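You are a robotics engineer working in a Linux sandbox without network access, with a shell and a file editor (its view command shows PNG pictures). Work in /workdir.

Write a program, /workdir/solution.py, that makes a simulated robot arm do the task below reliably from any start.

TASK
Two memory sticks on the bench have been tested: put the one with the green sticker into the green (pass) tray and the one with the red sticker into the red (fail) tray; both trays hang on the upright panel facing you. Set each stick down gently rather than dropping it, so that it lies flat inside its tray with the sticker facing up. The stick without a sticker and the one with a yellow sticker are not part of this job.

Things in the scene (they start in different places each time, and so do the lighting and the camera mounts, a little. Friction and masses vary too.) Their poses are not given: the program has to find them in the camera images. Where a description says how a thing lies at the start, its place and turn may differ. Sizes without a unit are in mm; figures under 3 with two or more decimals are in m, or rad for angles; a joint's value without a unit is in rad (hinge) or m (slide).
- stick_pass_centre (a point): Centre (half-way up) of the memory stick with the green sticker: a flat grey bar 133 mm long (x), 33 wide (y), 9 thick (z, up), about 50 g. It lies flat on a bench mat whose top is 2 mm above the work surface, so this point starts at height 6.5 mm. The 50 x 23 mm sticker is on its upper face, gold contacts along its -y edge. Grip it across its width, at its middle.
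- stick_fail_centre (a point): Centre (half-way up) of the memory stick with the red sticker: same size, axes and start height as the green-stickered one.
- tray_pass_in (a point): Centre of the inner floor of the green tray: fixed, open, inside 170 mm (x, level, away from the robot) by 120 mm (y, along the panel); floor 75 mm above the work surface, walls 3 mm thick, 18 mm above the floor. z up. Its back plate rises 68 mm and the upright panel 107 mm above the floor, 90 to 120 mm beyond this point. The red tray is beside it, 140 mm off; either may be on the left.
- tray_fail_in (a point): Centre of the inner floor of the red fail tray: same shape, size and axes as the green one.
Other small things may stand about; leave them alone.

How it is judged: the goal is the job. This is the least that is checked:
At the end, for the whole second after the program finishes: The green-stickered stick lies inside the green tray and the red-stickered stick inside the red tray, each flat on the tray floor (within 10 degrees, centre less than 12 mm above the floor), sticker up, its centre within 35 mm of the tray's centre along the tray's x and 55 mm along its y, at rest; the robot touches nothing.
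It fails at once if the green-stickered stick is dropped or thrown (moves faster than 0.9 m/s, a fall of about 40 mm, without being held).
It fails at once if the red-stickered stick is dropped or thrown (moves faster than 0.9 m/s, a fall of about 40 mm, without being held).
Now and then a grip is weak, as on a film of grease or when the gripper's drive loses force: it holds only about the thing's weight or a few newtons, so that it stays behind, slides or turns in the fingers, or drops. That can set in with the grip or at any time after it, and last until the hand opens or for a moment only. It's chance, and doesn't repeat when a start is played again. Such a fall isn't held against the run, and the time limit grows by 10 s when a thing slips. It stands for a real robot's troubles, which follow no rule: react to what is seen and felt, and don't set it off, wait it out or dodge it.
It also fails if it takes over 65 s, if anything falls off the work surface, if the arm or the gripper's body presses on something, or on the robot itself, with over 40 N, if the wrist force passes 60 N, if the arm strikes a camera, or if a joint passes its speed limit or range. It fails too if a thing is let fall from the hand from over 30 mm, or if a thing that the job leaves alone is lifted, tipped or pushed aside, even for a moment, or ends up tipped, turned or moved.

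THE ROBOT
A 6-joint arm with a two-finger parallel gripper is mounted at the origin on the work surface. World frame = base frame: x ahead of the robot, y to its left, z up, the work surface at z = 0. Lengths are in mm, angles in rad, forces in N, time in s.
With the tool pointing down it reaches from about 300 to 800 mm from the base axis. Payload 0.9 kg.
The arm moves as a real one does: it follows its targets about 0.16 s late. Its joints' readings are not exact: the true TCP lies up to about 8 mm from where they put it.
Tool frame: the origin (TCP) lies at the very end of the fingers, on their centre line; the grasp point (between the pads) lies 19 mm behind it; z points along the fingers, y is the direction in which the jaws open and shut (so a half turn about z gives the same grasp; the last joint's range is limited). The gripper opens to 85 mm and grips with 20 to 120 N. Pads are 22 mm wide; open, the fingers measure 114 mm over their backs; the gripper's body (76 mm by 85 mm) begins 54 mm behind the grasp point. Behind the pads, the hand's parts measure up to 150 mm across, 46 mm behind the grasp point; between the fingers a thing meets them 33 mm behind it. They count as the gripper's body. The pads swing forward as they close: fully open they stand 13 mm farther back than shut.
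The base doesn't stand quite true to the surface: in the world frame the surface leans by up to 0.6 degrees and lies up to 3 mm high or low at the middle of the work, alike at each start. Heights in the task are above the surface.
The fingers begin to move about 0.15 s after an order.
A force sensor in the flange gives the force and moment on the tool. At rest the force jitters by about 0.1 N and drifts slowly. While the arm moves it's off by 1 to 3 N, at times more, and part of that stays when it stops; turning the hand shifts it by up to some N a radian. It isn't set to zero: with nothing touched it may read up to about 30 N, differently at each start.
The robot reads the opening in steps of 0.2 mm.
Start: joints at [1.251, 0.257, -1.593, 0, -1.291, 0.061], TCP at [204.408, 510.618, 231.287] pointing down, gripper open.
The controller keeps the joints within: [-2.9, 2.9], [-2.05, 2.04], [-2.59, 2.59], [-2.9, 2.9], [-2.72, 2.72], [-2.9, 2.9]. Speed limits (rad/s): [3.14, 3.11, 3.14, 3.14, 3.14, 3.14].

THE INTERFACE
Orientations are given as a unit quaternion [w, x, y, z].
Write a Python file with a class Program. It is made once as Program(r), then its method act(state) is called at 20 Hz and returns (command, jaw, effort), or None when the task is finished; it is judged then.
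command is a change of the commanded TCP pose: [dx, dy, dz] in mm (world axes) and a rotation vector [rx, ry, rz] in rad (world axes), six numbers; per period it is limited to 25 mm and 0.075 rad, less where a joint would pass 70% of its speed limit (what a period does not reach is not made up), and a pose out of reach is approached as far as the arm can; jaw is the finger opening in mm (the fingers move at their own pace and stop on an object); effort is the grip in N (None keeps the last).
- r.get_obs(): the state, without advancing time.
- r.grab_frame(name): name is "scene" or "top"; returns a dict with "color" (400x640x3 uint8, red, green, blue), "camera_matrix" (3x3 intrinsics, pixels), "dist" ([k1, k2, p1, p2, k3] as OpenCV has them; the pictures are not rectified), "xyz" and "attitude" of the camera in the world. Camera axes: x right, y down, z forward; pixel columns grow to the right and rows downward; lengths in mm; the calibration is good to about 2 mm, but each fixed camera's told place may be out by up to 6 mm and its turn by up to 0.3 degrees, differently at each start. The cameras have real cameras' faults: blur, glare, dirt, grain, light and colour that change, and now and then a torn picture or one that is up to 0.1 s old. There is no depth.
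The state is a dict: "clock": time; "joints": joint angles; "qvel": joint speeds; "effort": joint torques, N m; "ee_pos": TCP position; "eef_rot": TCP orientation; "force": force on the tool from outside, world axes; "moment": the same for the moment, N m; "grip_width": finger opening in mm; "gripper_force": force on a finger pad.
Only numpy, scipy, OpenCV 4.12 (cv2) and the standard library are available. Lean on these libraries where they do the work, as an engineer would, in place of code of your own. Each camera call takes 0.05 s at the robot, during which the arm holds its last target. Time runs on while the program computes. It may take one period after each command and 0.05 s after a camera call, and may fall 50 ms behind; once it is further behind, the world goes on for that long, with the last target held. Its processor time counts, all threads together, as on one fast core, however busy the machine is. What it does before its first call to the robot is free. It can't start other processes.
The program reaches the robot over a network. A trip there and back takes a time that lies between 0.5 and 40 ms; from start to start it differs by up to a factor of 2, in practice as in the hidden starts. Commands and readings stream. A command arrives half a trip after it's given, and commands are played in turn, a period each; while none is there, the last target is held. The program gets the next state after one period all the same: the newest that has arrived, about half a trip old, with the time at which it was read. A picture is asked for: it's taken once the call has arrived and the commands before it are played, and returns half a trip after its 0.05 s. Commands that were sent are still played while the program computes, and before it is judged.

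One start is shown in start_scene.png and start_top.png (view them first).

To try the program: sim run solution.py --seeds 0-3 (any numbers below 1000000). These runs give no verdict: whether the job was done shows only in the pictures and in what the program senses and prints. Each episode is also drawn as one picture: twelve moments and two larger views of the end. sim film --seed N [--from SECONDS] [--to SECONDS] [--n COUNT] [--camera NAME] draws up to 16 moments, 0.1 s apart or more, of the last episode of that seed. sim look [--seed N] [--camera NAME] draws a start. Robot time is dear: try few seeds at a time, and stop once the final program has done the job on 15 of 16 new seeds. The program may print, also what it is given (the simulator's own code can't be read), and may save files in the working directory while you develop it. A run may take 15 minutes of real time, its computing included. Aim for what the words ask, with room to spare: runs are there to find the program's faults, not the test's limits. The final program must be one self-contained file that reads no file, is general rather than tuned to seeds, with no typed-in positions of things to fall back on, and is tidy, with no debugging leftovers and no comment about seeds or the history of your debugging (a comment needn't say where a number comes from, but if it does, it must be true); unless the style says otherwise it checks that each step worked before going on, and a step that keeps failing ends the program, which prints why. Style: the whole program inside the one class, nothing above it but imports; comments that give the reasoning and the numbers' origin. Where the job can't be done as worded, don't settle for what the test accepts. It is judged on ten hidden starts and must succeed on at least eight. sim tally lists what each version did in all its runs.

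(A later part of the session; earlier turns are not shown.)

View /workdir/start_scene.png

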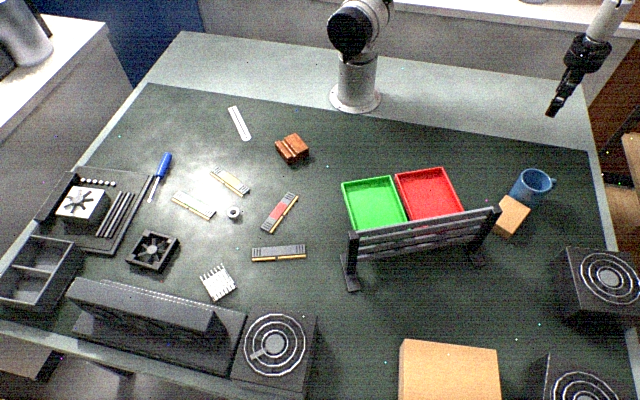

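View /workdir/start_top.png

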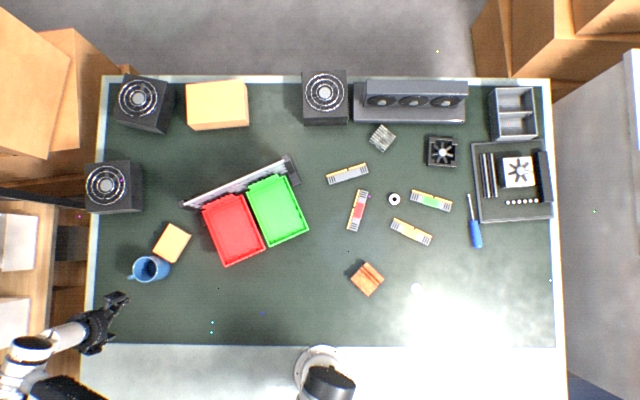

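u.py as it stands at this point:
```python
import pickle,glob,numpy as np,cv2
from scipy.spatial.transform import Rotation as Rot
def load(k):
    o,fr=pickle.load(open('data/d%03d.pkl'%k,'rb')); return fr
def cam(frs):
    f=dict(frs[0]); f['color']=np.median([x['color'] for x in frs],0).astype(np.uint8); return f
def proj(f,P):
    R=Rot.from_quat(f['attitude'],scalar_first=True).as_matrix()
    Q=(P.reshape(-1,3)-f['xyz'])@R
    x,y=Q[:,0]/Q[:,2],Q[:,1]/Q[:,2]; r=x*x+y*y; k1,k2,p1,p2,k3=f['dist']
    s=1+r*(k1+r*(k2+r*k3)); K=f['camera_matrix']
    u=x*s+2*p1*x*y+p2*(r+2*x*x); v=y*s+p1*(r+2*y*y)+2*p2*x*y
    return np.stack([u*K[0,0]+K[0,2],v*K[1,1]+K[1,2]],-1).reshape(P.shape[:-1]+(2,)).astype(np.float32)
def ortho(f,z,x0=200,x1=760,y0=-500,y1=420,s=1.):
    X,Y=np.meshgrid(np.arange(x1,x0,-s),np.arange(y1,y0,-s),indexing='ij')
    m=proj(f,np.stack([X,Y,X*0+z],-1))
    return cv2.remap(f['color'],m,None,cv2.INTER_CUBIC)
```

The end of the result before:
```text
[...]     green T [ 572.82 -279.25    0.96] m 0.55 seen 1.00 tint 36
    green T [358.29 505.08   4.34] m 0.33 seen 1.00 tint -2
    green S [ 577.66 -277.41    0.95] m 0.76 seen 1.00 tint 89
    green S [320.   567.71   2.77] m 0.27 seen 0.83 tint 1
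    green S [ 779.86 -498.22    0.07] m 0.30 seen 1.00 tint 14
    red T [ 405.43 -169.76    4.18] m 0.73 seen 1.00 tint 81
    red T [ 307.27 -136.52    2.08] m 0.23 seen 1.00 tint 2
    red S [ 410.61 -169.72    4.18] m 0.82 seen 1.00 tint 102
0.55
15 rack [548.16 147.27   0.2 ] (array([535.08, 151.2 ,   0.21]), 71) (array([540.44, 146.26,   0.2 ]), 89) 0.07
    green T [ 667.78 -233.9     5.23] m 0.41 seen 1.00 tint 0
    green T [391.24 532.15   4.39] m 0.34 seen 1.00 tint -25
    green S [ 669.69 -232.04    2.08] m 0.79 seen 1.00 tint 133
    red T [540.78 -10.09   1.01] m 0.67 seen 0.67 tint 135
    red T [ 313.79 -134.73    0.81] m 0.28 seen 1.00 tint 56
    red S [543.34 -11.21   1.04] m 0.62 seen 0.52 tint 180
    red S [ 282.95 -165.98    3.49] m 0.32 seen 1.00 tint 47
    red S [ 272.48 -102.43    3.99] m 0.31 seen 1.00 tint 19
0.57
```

```bash
cd /workdir; mkdir -p logs; cat vis.py > exp1.py; cat >> exp1.py <<'E'

    def act(self, s):
        if not hasattr(self, 'gen'):
            self.log=[]; self.shots=[]; self.jaw=85; self.eff=40; self.tag=''
            self.pos=np.array(s['ee_pos']); self.rot=Rotation.from_quat(np.roll(s['eef_rot'],-1)); self.gen=self.run()
        self.s=s
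        c=next(self.gen,None)
        self.log.append((self.tag,s,self.pos.copy(),self.jaw))
        if c is None:
            import pickle,os
            pickle.dump((self.log,self.shots),open('logs/e%03d.pkl'%len(os.listdir('logs')),'wb')); return None
        return c,self.jaw,self.eff
    def step(s,p,R):
        c=np.r_[p-s.pos,(R*s.rot.inv()).as_rotvec()]; s.pos=np.array(p,float); s.rot=R; return c
    def move(s,p,R=None,v=350):
        R=s.rot if R is None else R
        p0,R0=s.pos.copy(),s.rot; rv=(R*R0.inv()).as_rotvec(); d=np.linalg.norm(p-p0)
        n=int(np.ceil(20*max(1.57*d/v,1.57*np.linalg.norm(rv)/1.3,np.sqrt(5*d/1500),.05)))
        for i in range(1,n+1):
            u=.5-.5*np.cos(np.pi*i/n); yield s.step(p0+(p-p0)*u,Rotation.from_rotvec(rv*u)*R0)
    def wait(s,n):
        for i in range(n): yield np.zeros(6)
    def down(s,yaw,tilt=0): return Rotation.from_euler('ZYX',[yaw,tilt,np.pi])
    def touch(s,v):
        yield from s.wait(8); f=s.s['force'].copy(); s.tag='touch'
        for i in range(150):
            if s.s['force'][2]-f[2]>4: break
            yield s.step(s.pos-[0,0,v/20],s.rot)
        z=s.s['ee_pos'][2]; print('touch',s.s['ee_pos'].round(1))
        yield s.step(np.r_[s.pos[:2],z+1],s.rot)
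        yield from s.wait(8); s.tag=''
        return z
    def look(s):
        fr={n:[s.r.grab_frame(n) for i in range(3)] for n in ('top','scene')}
        s.shots.append((s.s,fr)); return [s._view(fr[n]) for n in fr]
    def run(s):
        np.set_printoptions(precision=2,suppress=True)
        home,R0=s.pos.copy(),s.rot
        V=s.look(); sides,fits,_=s._find_rack(V)
        for v,f in zip(V,fits): v['rack']=f[0]
        rack=np.mean([f[0] for f in fits],0); T={}
        for c,sp in (('green',12),('red',20)):
            P=[max((s._fit_stick(v,c,'mat',11,q,26,np.arange(0,6.28,.13)) for q in s._sticker_spots(v,c,11)),key=lambda f:f['match'])['pose'] for v in V]
            p=np.mean(P,0); az=np.arctan2(p[1],p[0]); yaw=az+(p[2]-az+np.pi/2)%np.pi-np.pi/2
            print(c,P); s.jaw=66
            yield from s.move(np.r_[p[:2],220],s.down(yaw),450)
            yield from s.move(np.r_[p[:2],24])
            yield from s.wait(6); s.look()
            z=yield from s.touch(sp)
            yield from s.move(np.r_[p[:2],z+8]); yield from s.wait(3)
            s.jaw=0; s.tag='close'; yield from s.wait(22); s.tag='carry'
            yield from s.move(np.r_[p[:2],150])
            yield from s.wait(6); s.look()
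            yield from s.move(np.r_[s._to_world(rack,(-25,-240)),150],s.down(rack[2]))
            T[c]=s._to_world(rack,(0,sides[c]))
            yield from s.move(np.r_[T[c],150]); yield from s.move(np.r_[T[c],98])
            z=yield from s.touch(sp)
            s.jaw=55; s.tag='open'; yield from s.wait(14); s.tag=''
            yield from s.move(np.r_[T[c],220])
        yield from s.move(home,R0,450); yield from s.wait(6)
        W=s.look()
        for c in T:
            for v,w in zip(V,W):
                w['rack']=v['rack']; f=s._fit_stick(w,c,c,84,T[c],40,np.arange(0,6.28,.13))
                print(c,'err',s._to_local((*T[c],rack[2]),f['pose'][:2]),f['pose'][2]-rack[2],f['match'],f['seen'])
E
sim run exp1.py --seeds 1,3,10
```

```text
seed 1: ran (37.08 s, 0.87 s of it while the program computed)
  peaks (forces smoothed over 0.04 s; joint_speed as a share of its limit): {'wrist_N': 23.07, 'joint_speed': 0.35}
  printed:
    green [array([444.67, -55.5 ,   0.37]), array([455.09, -65.31,   0.37])]
    touch [450.  -60.1  -1.3]
    touch [515.6 250.5  79.7]
    red [array([ 477.02, -346.35,    5.84]), array([ 488.5 , -354.51,    5.85])]
    touch [ 482.9 -350.2    0.3]
    touch [456.7 377.6  80.4]
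    green err [-1.27  8.44] -0.006195200305065152 0.7936234474182129 0.9999922
    green err [ 4.21 -6.64] -0.010627374273698642 0.5611316561698914 0.70559376
    red err [1.97 7.01] -0.014586367805230871 0.8066821694374084 0.98210937
    red err [ -1.27 -46.24] -0.009324613430715334 0.23296117782592773 0.7412974
seed 3: ran (37.91 s, 0.99 s of it while the program computed)
  peaks (forces smoothed over 0.04 s; joint_speed as a share of its limit): {'wrist_N': 36.03, 'joint_speed': 0.36}
  printed:
    green [array([ 568.59, -330.65,    5.48]), array([ 572.56, -322.82,    5.48])]
    touch [ 570.6 -326.6    0. ]
    touch [514.  147.6  79.5]
    red [array([ 491.22, -167.61,    5.44]), array([ 495.26, -161.18,    5.44])]
    touch [ 493.3 -164.2   -1.1]
    touch [466.2 279.1  79.7]
    green err [-0.88 -3.92] -0.0006974662478695381 0.7603240609169006 0.98862654
    green err [ 3.24 -1.34] -0.0034994790346342675 0.6354343295097351 0.64885676
    red err [-1.21 -5.04] -0.000800180807285944 0.766459047794342 0.99245
    red err [ 2.54 -3.32] -0.008468696348343463 0.6222749948501587 0.65942603
seed 10: ran (39.18 s, 0.88 s of it while the program computed)
  peaks (forces smoothed over 0.04 s; joint_speed as a share of its limit): {'wrist_N': 25.07, 'joint_speed': 0.35}
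  printed:
    green [array([439.2 , -52.5 ,   5.28]), array([443.82, -46.72,   5.28])]
    touch [441.7 -49.4  -1.4]
    touch [589.2 203.2  77.5]
    red [array([ 517.62, -261.1 ,    4.57]), array([ 522.16, -256.42,    4.57])]
    touch [ 520.  -258.5   -0.7]
    touch [556.7 339.4  79.6]
    green err [4.77 0.51] -0.006417371611360662 0.8151225447654724 0.977626
    green err [10.65  4.18] -0.014132310575356355 0.6038953065872192 0.64747345
    red err [ 5.25 -0.86] -0.004435058820094734 0.8374011516571045 0.9734932
    red err [11.83  3.15] -0.009794395794452931 0.494892418384552 0.6455432
seed 1 drawn, picture: /workdir/pics/film_19_1.png
seed 3 drawn, picture: /workdir/pics/film_19_3.png
seed 10 drawn, picture: /workdir/pics/film_19_10.png
3 run
```

View /workdir/pics/film_19_3.png

```bash
cd /workdir; cat > t3.py <<'E'
from u import *
np.set_printoptions(precision=2,suppress=True,linewidth=160)
log,shots=pickle.load(open('logs/e001.pkl','rb'))
def show(a,b):
    for t,s,p,j in log[a:b]: print('%.2f'%s['clock'],t,'cmd %.1f z %.1f'%(p[2],s['ee_pos'][2]),s['force'],s['moment'],'w %.1f gf %.1f'%(s['grip_width'],s['gripper_force']),j)
ends=[i for i in range(len(log)-1) if log[i][0]=='touch' and log[i+1][0]!='touch']
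show(ends[0]-18,ends[0]+40); print(); show(ends[1]-18,ends[1]+16); print(); show(ends[3]-20,ends[3]+3)
ims=[]
for k in range(3):
    log,shots=pickle.load(open('logs/e%03d.pkl'%k,'rb'))
    row=[]
    for s,fr in shots[1:5]:
        for n in ('scene','top'):
            f=cam(fr[n]); u=proj(f,s['ee_pos'][None])[0]
            im=cv2.getRectSubPix(f['color'],(100,100),(float(u[0]),float(u[1]))); im=cv2.resize(im,None,fx=4.5,fy=4.5,interpolation=cv2.INTER_CUBIC); cv2.circle(im,(225,225),3,(255,0,255),-1)
            if n=='scene': row.append(im)
    ims.append(np.hstack(row))
cv2.imwrite('pics/a.png',np.vstack(ims)[:,:,::-1])
E
python3 t3.py
```

View /workdir/pics/a.png

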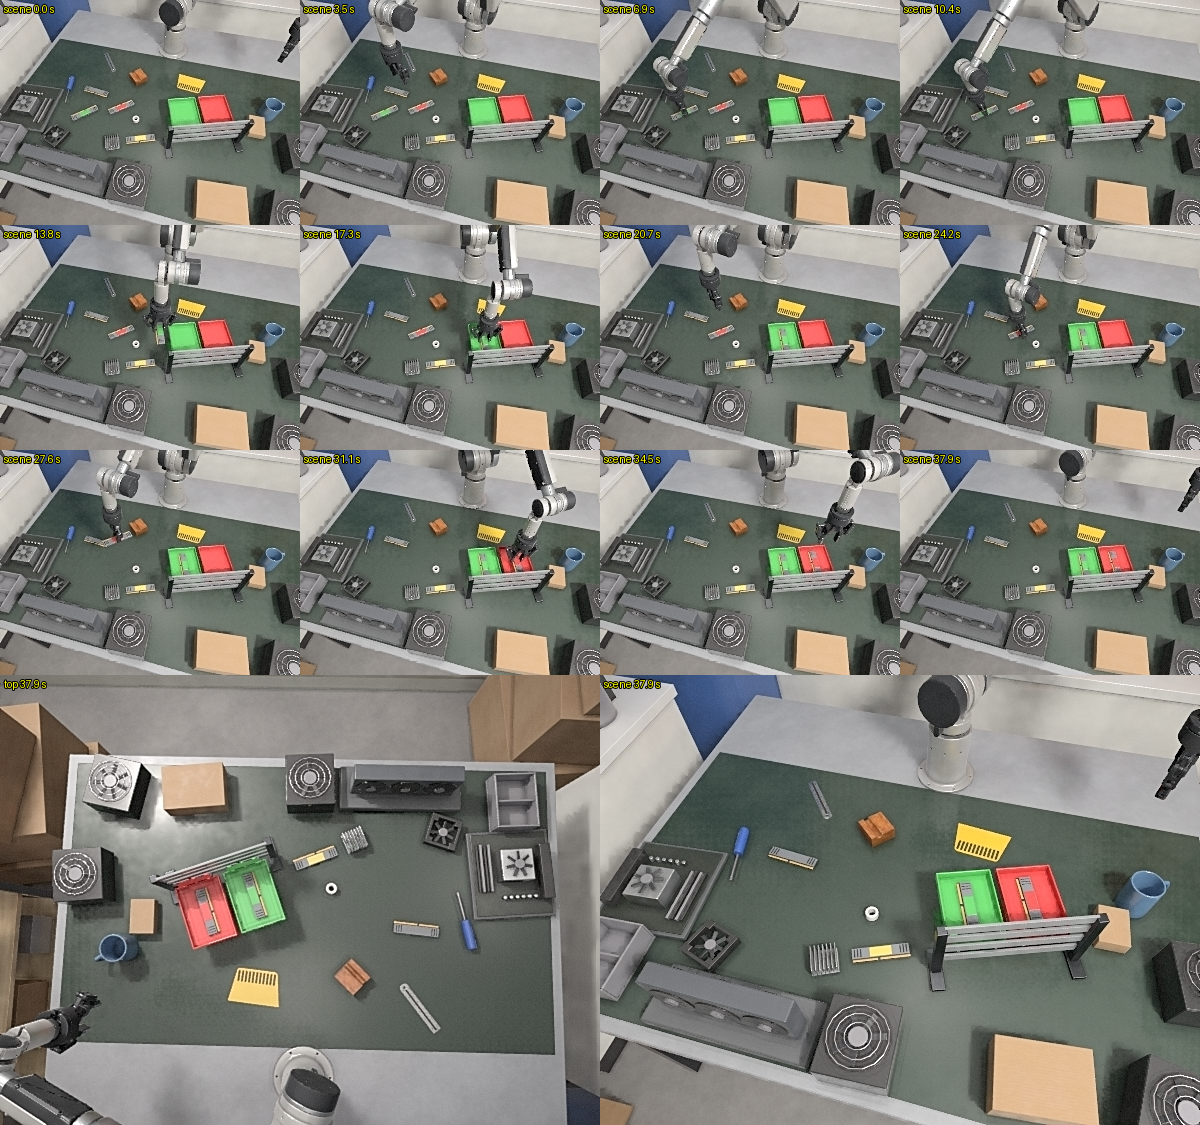

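```text
6.97 touch cmd 1.2 z 4.6 [-1.66 -8.09 -2.62] [-0.05  0.06 -0.13] w 66.0 gf 0.0 66
7.02 touch cmd 0.6 z 4.1 [-1.43 -8.32 -2.78] [-0.06  0.06 -0.14] w 66.0 gf 0.0 66
7.07 touch cmd -0.0 z 3.4 [-1.64 -8.55 -3.15] [-0.05  0.06 -0.14] w 66.0 gf 0.0 66
7.12 touch cmd -0.6 z 2.8 [-2.51 -8.21 -2.84] [-0.05  0.06 -0.14] w 66.0 gf 0.0 66
7.17 touch cmd -1.2 z 2.2 [-2.23 -8.42 -3.22] [-0.05  0.07 -0.14] w 66.0 gf 0.0 66
7.22 touch cmd -1.8 z 1.6 [-2.1  -8.05 -2.89] [-0.05  0.06 -0.14] w 66.0 gf 0.0 66
7.27 touch cmd -2.4 z 1.0 [-2.15 -8.74 -3.04] [-0.05  0.06 -0.14] w 66.0 gf 0.0 66
7.32 touch cmd -3.0 z 0.4 [-2.37 -8.72 -2.57] [-0.06  0.05 -0.13] w 66.0 gf 0.0 66
7.37 touch cmd -3.6 z -0.2 [-2.53 -8.64 -2.56] [-0.05  0.05 -0.14] w 66.0 gf 0.0 66
7.42 touch cmd -4.2 z -0.8 [-2.66 -8.73 -3.1 ] [-0.06  0.06 -0.14] w 66.0 gf 0.0 66
7.47 touch cmd -0.3 z -1.3 [-4.19 -8.9   5.95] [-0.39  0.34 -0.21] w 66.0 gf 4.4 66
7.52 touch cmd -0.3 z -1.4 [-6.04 -8.77 18.04] [-0.84  0.44 -0.25] w 66.0 gf 10.4 66
7.57 touch cmd -0.3 z -1.5 [-7.22 -8.71 19.7 ] [-0.89  0.62 -0.28] w 66.0 gf 11.4 66
7.62 touch cmd -0.3 z -1.5 [-7.15 -8.47 19.56] [-0.9   0.62 -0.28] w 66.0 gf 11.3 66
7.67 touch cmd -0.3 z -1.5 [-6.92 -8.83 19.73] [-0.89  0.62 -0.28] w 66.0 gf 11.3 66
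7.72 touch cmd -0.3 z -1.4 [-6.9  -8.75 19.96] [-0.9   0.62 -0.28] w 66.0 gf 11.3 66
7.77 touch cmd -0.3 z -1.5 [-6.01 -8.68 19.25] [-0.87  0.45 -0.25] w 66.0 gf 11.1 66
7.82 touch cmd -0.3 z -1.5 [-5.55 -8.84 19.25] [-0.87  0.37 -0.24] w 66.0 gf 10.9 66
7.87 touch cmd -0.3 z -1.4 [-5.25 -8.76 19.07] [-0.86  0.32 -0.23] w 66.0 gf 10.9 66
7.92  cmd 0.7 z -1.4 [-5.29 -8.79 17.36] [-0.81  0.3  -0.22] w 66.0 gf 10.2 66
7.97  cmd 3.2 z -1.4 [-4.57 -8.84 15.56] [-0.73  0.29 -0.22] w 66.0 gf 9.2 66
8.02  cmd 5.7 z -1.4 [-4.69 -8.79 15.75] [-0.73  0.26 -0.21] w 66.0 gf 9.2 66
8.07  cmd 6.7 z -1.4 [-3.3  -8.27 10.39] [-0.53  0.06 -0.16] w 66.0 gf 6.7 66
8.12  cmd 6.7 z -1.1 [-2.35 -8.46 -2.88] [-0.06  0.04 -0.13] w 66.0 gf 0.0 66
8.17  cmd 6.7 z -0.3 [-2.1  -8.28 -3.7 ] [-0.06  0.08 -0.13] w 66.0 gf 0.0 66
8.22  cmd 6.7 z 1.1 [-2.15 -7.75 -4.37] [-0.06  0.09 -0.13] w 66.0 gf 0.0 66
8.27 close cmd 6.7 z 2.8 [-2.68 -8.37 -3.85] [-0.05  0.07 -0.13] w 66.0 gf 0.0 0
8.32 close cmd 6.7 z 4.2 [-2.49 -8.79 -3.56] [-0.06  0.07 -0.14] w 66.0 gf 0.0 0
8.37 close cmd 6.7 z 5.1 [-2.62 -8.73 -3.01] [-0.05  0.07 -0.14] w 66.0 gf 0.0 0
8.42 close cmd 6.7 z 5.6 [-2.24 -8.42 -3.37] [-0.06  0.08 -0.13] w 66.0 gf 0.0 0
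8.47 close cmd 6.7 z 5.9 [-2.14 -8.52 -3.81] [-0.06  0.07 -0.13] w 65.4 gf 0.0 0
8.52 close cmd 6.7 z 6.0 [-2.64 -8.39 -3.52] [-0.06  0.07 -0.13] w 59.0 gf 0.0 0
8.57 close cmd 6.7 z 6.2 [-2.61 -8.43 -3.8 ] [-0.06  0.08 -0.14] w 51.6 gf 0.0 0
8.62 close cmd 6.7 z 6.2 [-2.51 -8.36 -3.72] [-0.05  0.07 -0.13] w 44.1 gf 0.0 0
8.67 close cmd 6.7 z 6.3 [-2.54 -8.68 -3.4 ] [-0.13  0.05 -0.14] w 36.5 gf 0.1 0
8.72 close cmd 6.7 z 6.6 [-2.56 -7.91  1.51] [ 0.    0.06 -0.13] w 31.6 gf 40.6 0
8.77 close cmd 6.7 z 6.8 [-2.18 -8.62 -4.15] [-0.06  0.09 -0.14] w 31.6 gf 39.7 0
8.82 close cmd 6.7 z 6.8 [-2.54 -8.58 -3.94] [-0.06  0.08 -0.14] w 31.6 gf 39.7 0
8.87 close cmd 6.7 z 6.8 [-2.48 -8.29 -3.8 ] [-0.05  0.07 -0.13] w 31.6 gf 39.7 0
8.92 close cmd 6.7 z 6.9 [-2.73 -8.15 -4.14] [-0.06  0.08 -0.13] w 31.6 gf 39.7 0
8.97 close cmd 6.7 z 7.0 [-2.31 -8.38 -4.09] [-0.06  0.08 -0.13] w 31.6 gf 39.7 0
9.02 close cmd 6.7 z 7.1 [-2.27 -8.31 -4.38] [-0.05  0.07 -0.13] w 31.6 gf 39.7 0
9.07 close cmd 6.7 z 7.1 [-2.49 -8.09 -4.27] [-0.06  0.08 -0.13] w 31.6 gf 39.7 0
9.12 close cmd 6.7 z 7.1 [-2.26 -8.48 -4.17] [-0.06  0.08 -0.14] w 31.6 gf 39.7 0
9.17 close cmd 6.7 z 7.1 [-2.55 -8.69 -4.23] [-0.06  0.07 -0.14] w 31.6 gf 39.7 0
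9.22 close cmd 6.7 z 7.1 [-2.17 -8.4  -4.05] [-0.06  0.07 -0.14] w 31.6 gf 39.7 0
9.27 close cmd 6.7 z 7.2 [-2.02 -8.19 -4.1 ] [-0.06  0.08 -0.14] w 31.6 gf 39.7 0
9.32 close cmd 6.7 z 7.2 [-2.49 -8.15 -4.26] [-0.06  0.08 -0.13] w 31.6 gf 39.7 0
9.37 carry cmd 8.5 z 7.2 [-2.07 -8.42 -4.01] [-0.06  0.07 -0.13] w 31.6 gf 39.7 0
9.42 carry cmd 13.8 z 7.2 [-2.32 -8.25 -4.03] [-0.05  0.07 -0.13] w 31.6 gf 39.7 0
9.47 carry cmd 22.3 z 7.2 [-2.15 -8.28 -4.07] [-0.06  0.08 -0.14] w 31.6 gf 39.7 0
9.52 carry cmd 33.7 z 7.4 [-2.27 -8.16 -4.29] [-0.06  0.06 -0.14] w 31.6 gf 39.7 0
9.57 carry cmd 47.3 z 8.7 [-1.97 -8.37 -4.69] [-0.05  0.07 -0.14] w 31.6 gf 39.7 0
9.62 carry cmd 62.4 z 12.0 [-2.46 -8.01 -4.94] [-0.05  0.07 -0.13] w 31.6 gf 39.7 0
9.67 carry cmd 78.3 z 18.1 [-1.71 -8.5  -5.68] [-0.05  0.09 -0.14] w 31.6 gf 39.7 0
9.72 carry cmd 94.3 z 27.0 [-2.26 -8.45 -4.95] [-0.06  0.08 -0.13] w 31.6 gf 39.7 0
9.77 carry cmd 109.4 z 38.4 [-2.36 -8.47 -4.17] [-0.06  0.08 -0.13] w 31.6 gf 39.7 0
9.82 carry cmd 123.0 z 51.7 [-1.19 -8.37 -4.11] [-0.05  0.08 -0.13] w 31.6 gf 39.7 0

14.71 touch cmd 81.8 z 85.3 [-1.65 -8.13 -3.61] [-0.06  0.07 -0.13] w 31.6 gf 39.7 0
14.76 touch cmd 81.2 z 84.6 [-1.68 -7.89 -3.7 ] [-0.06  0.07 -0.14] w 31.6 gf 39.7 0
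14.81 touch cmd 80.6 z 84.0 [-1.64 -8.49 -3.87] [-0.06  0.07 -0.13] w 31.6 gf 39.7 0
14.86 touch cmd 80.0 z 83.4 [-1.69 -8.15 -3.48] [-0.05  0.06 -0.13] w 31.6 gf 39.7 0
14.91 touch cmd 79.4 z 82.8 [-2.2  -8.08 -3.37] [-0.05  0.07 -0.13] w 31.6 gf 39.7 0
14.96 touch cmd 78.8 z 82.2 [-2.   -8.26 -3.71] [-0.06  0.06 -0.13] w 31.6 gf 39.7 0
15.01 touch cmd 78.2 z 81.6 [-1.89 -8.91 -3.47] [-0.06  0.06 -0.14] w 31.6 gf 39.7 0
15.06 touch cmd 77.6 z 81.1 [-1.64 -8.3  -3.79] [-0.06  0.06 -0.13] w 31.6 gf 39.7 0
15.11 touch cmd 77.0 z 80.4 [-1.93 -9.16 -3.5 ] [-0.06  0.06 -0.14] w 31.6 gf 39.7 0
15.16 touch cmd 76.4 z 79.8 [-2.11 -8.62 -3.2 ] [-0.05  0.06 -0.13] w 31.6 gf 39.7 0
15.21 touch cmd 80.7 z 79.7 [-3.83 -9.55  7.68] [-0.03  0.46 -0.13] w 31.6 gf 40.8 0
15.26 touch cmd 80.7 z 79.7 [-3.99 -9.71  7.8 ] [-0.12  0.56 -0.13] w 31.6 gf 40.9 0
15.31 touch cmd 80.7 z 79.6 [-4.58 -9.9  11.48] [-0.17  0.68 -0.13] w 31.6 gf 41.3 0
15.36 touch cmd 80.7 z 79.7 [-4.76 -9.94 11.32] [-0.17  0.66 -0.13] w 31.6 gf 41.2 0
15.41 touch cmd 80.7 z 79.7 [ -4.68 -10.16  11.21] [-0.16  0.66 -0.13] w 31.6 gf 41.2 0
15.46 touch cmd 80.7 z 79.7 [ -4.68 -10.17  11.47] [-0.17  0.66 -0.13] w 31.6 gf 41.2 0
15.51 touch cmd 80.7 z 79.7 [-4.02 -9.37 10.87] [-0.09  0.51 -0.12] w 31.6 gf 41.2 0
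15.56 touch cmd 80.7 z 79.6 [-3.56 -9.56 10.41] [-0.05  0.41 -0.13] w 31.6 gf 41.2 0
15.61 touch cmd 80.7 z 79.7 [-3.26 -9.15 10.39] [-0.04  0.4  -0.13] w 31.6 gf 41.2 0
15.66 open cmd 80.7 z 79.7 [-3.23 -9.26 10.38] [-0.04  0.4  -0.13] w 31.6 gf 41.2 55
15.71 open cmd 80.7 z 79.7 [-3.7  -9.14 10.22] [-0.04  0.4  -0.12] w 31.6 gf 41.2 55
15.76 open cmd 80.7 z 79.7 [-3.41 -9.3  10.26] [-0.03  0.4  -0.13] w 31.6 gf 41.2 55
15.81 open cmd 80.7 z 79.6 [-3.11 -8.96 10.43] [-0.03  0.38 -0.13] w 31.6 gf 41.2 55
15.86 open cmd 80.7 z 79.6 [-0.82 -7.78  2.23] [ 0.11 -0.13 -0.14] w 32.2 gf 24.9 55
15.91 open cmd 80.7 z 79.5 [-1.84 -7.72 -2.36] [-0.03  0.04 -0.13] w 38.8 gf 0.0 55
15.96 open cmd 80.7 z 79.5 [-2.2  -8.27 -2.52] [-0.03  0.05 -0.13] w 46.1 gf 0.0 55
16.01 open cmd 80.7 z 79.5 [-2.17 -8.76 -2.7 ] [-0.05  0.06 -0.14] w 53.5 gf 0.0 55
16.06 open cmd 80.7 z 79.5 [-2.14 -8.9  -3.34] [-0.06  0.06 -0.14] w 55.0 gf 0.0 55
16.11 open cmd 80.7 z 79.5 [-2.37 -9.25 -2.98] [-0.06  0.06 -0.14] w 55.0 gf 0.0 55
16.16 open cmd 80.7 z 79.5 [-2.1  -8.67 -3.38] [-0.06  0.06 -0.14] w 55.0 gf 0.0 55
16.21 open cmd 80.7 z 79.5 [-2.28 -8.94 -3.3 ] [-0.06  0.07 -0.14] w 55.0 gf 0.0 55
16.26 open cmd 80.7 z 79.4 [-2.19 -8.73 -3.01] [-0.05  0.06 -0.14] w 55.0 gf 0.0 55
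16.31 open cmd 80.7 z 79.5 [-2.27 -8.58 -3.12] [-0.05  0.06 -0.14] w 55.0 gf 0.0 55
16.36  cmd 82.5 z 79.5 [-2.16 -8.64 -3.39] [-0.05  0.06 -0.14] w 55.0 gf 0.0 55

31.18 touch cmd 87.0 z 92.4 [-1.96 -8.13 -3.37] [-0.06  0.06 -0.13] w 31.6 gf 40.8 0
31.23 touch cmd 86.0 z 91.3 [-1.72 -8.37 -3.15] [-0.05  0.07 -0.13] w 31.6 gf 40.8 0
31.27 touch cmd 85.0 z 90.3 [-1.7  -9.21 -2.91] [-0.06  0.06 -0.14] w 31.6 gf 40.8 0
31.32 touch cmd 84.0 z 89.3 [-2.27 -8.48 -3.69] [-0.06  0.07 -0.13] w 31.6 gf 40.8 0
31.38 touch cmd 83.0 z 88.3 [-1.75 -8.71 -3.27] [-0.06  0.07 -0.14] w 31.6 gf 40.8 0
31.43 touch cmd 82.0 z 87.3 [-1.82 -8.64 -2.78] [-0.06  0.06 -0.14] w 31.6 gf 40.8 0
31.48 touch cmd 81.0 z 86.3 [-1.69 -8.44 -3.16] [-0.05  0.06 -0.14] w 31.6 gf 40.8 0
31.52 touch cmd 80.0 z 85.3 [-1.86 -8.36 -3.78] [-0.06  0.07 -0.14] w 31.6 gf 40.8 0
31.57 touch cmd 79.0 z 84.3 [-2.1  -8.61 -3.65] [-0.06  0.06 -0.13] w 31.6 gf 40.8 0
31.62 touch cmd 78.0 z 83.3 [-2.06 -8.49 -3.43] [-0.05  0.06 -0.14] w 31.6 gf 40.8 0
31.68 touch cmd 77.0 z 82.3 [-1.93 -8.11 -3.88] [-0.05  0.07 -0.13] w 31.6 gf 40.8 0
31.73 touch cmd 76.0 z 81.3 [-2.44 -8.57 -3.17] [-0.05  0.07 -0.13] w 31.6 gf 40.8 0
31.77 touch cmd 81.4 z 80.4 [-4.01 -9.42  5.91] [-0.12  0.52 -0.12] w 31.6 gf 41.9 0
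31.82 touch cmd 81.4 z 80.3 [-5.79 -9.46 14.1 ] [-0.05  0.87 -0.13] w 31.6 gf 42.6 0
31.88 touch cmd 81.4 z 80.3 [-5.52 -9.71 13.6 ] [-0.16  0.78 -0.12] w 31.6 gf 42.6 0
31.93 touch cmd 81.4 z 80.3 [-5.21 -9.81 12.85] [-0.11  0.78 -0.12] w 31.6 gf 42.5 0
31.98 touch cmd 81.4 z 80.3 [-5.23 -9.37 13.45] [-0.11  0.78 -0.12] w 31.6 gf 42.5 0
32.02 touch cmd 81.4 z 80.3 [-5.16 -9.45 12.85] [-0.12  0.77 -0.12] w 31.6 gf 42.5 0
32.08 touch cmd 81.4 z 80.3 [-4.69 -8.8  12.72] [-0.    0.63 -0.12] w 31.6 gf 42.5 0
32.12 touch cmd 81.4 z 80.4 [-3.92 -8.74 12.41] [ 0.06  0.55 -0.13] w 31.6 gf 42.5 0
32.17 touch cmd 81.4 z 80.3 [-3.95 -8.26 12.05] [ 0.1   0.51 -0.13] w 31.6 gf 42.4 0
32.23 open cmd 81.4 z 80.3 [-3.76 -8.4  12.15] [ 0.12  0.49 -0.13] w 31.6 gf 42.4 55
32.27 open cmd 81.4 z 80.3 [-3.58 -8.28 12.26] [ 0.12  0.47 -0.12] w 31.6 gf 42.4 55
```

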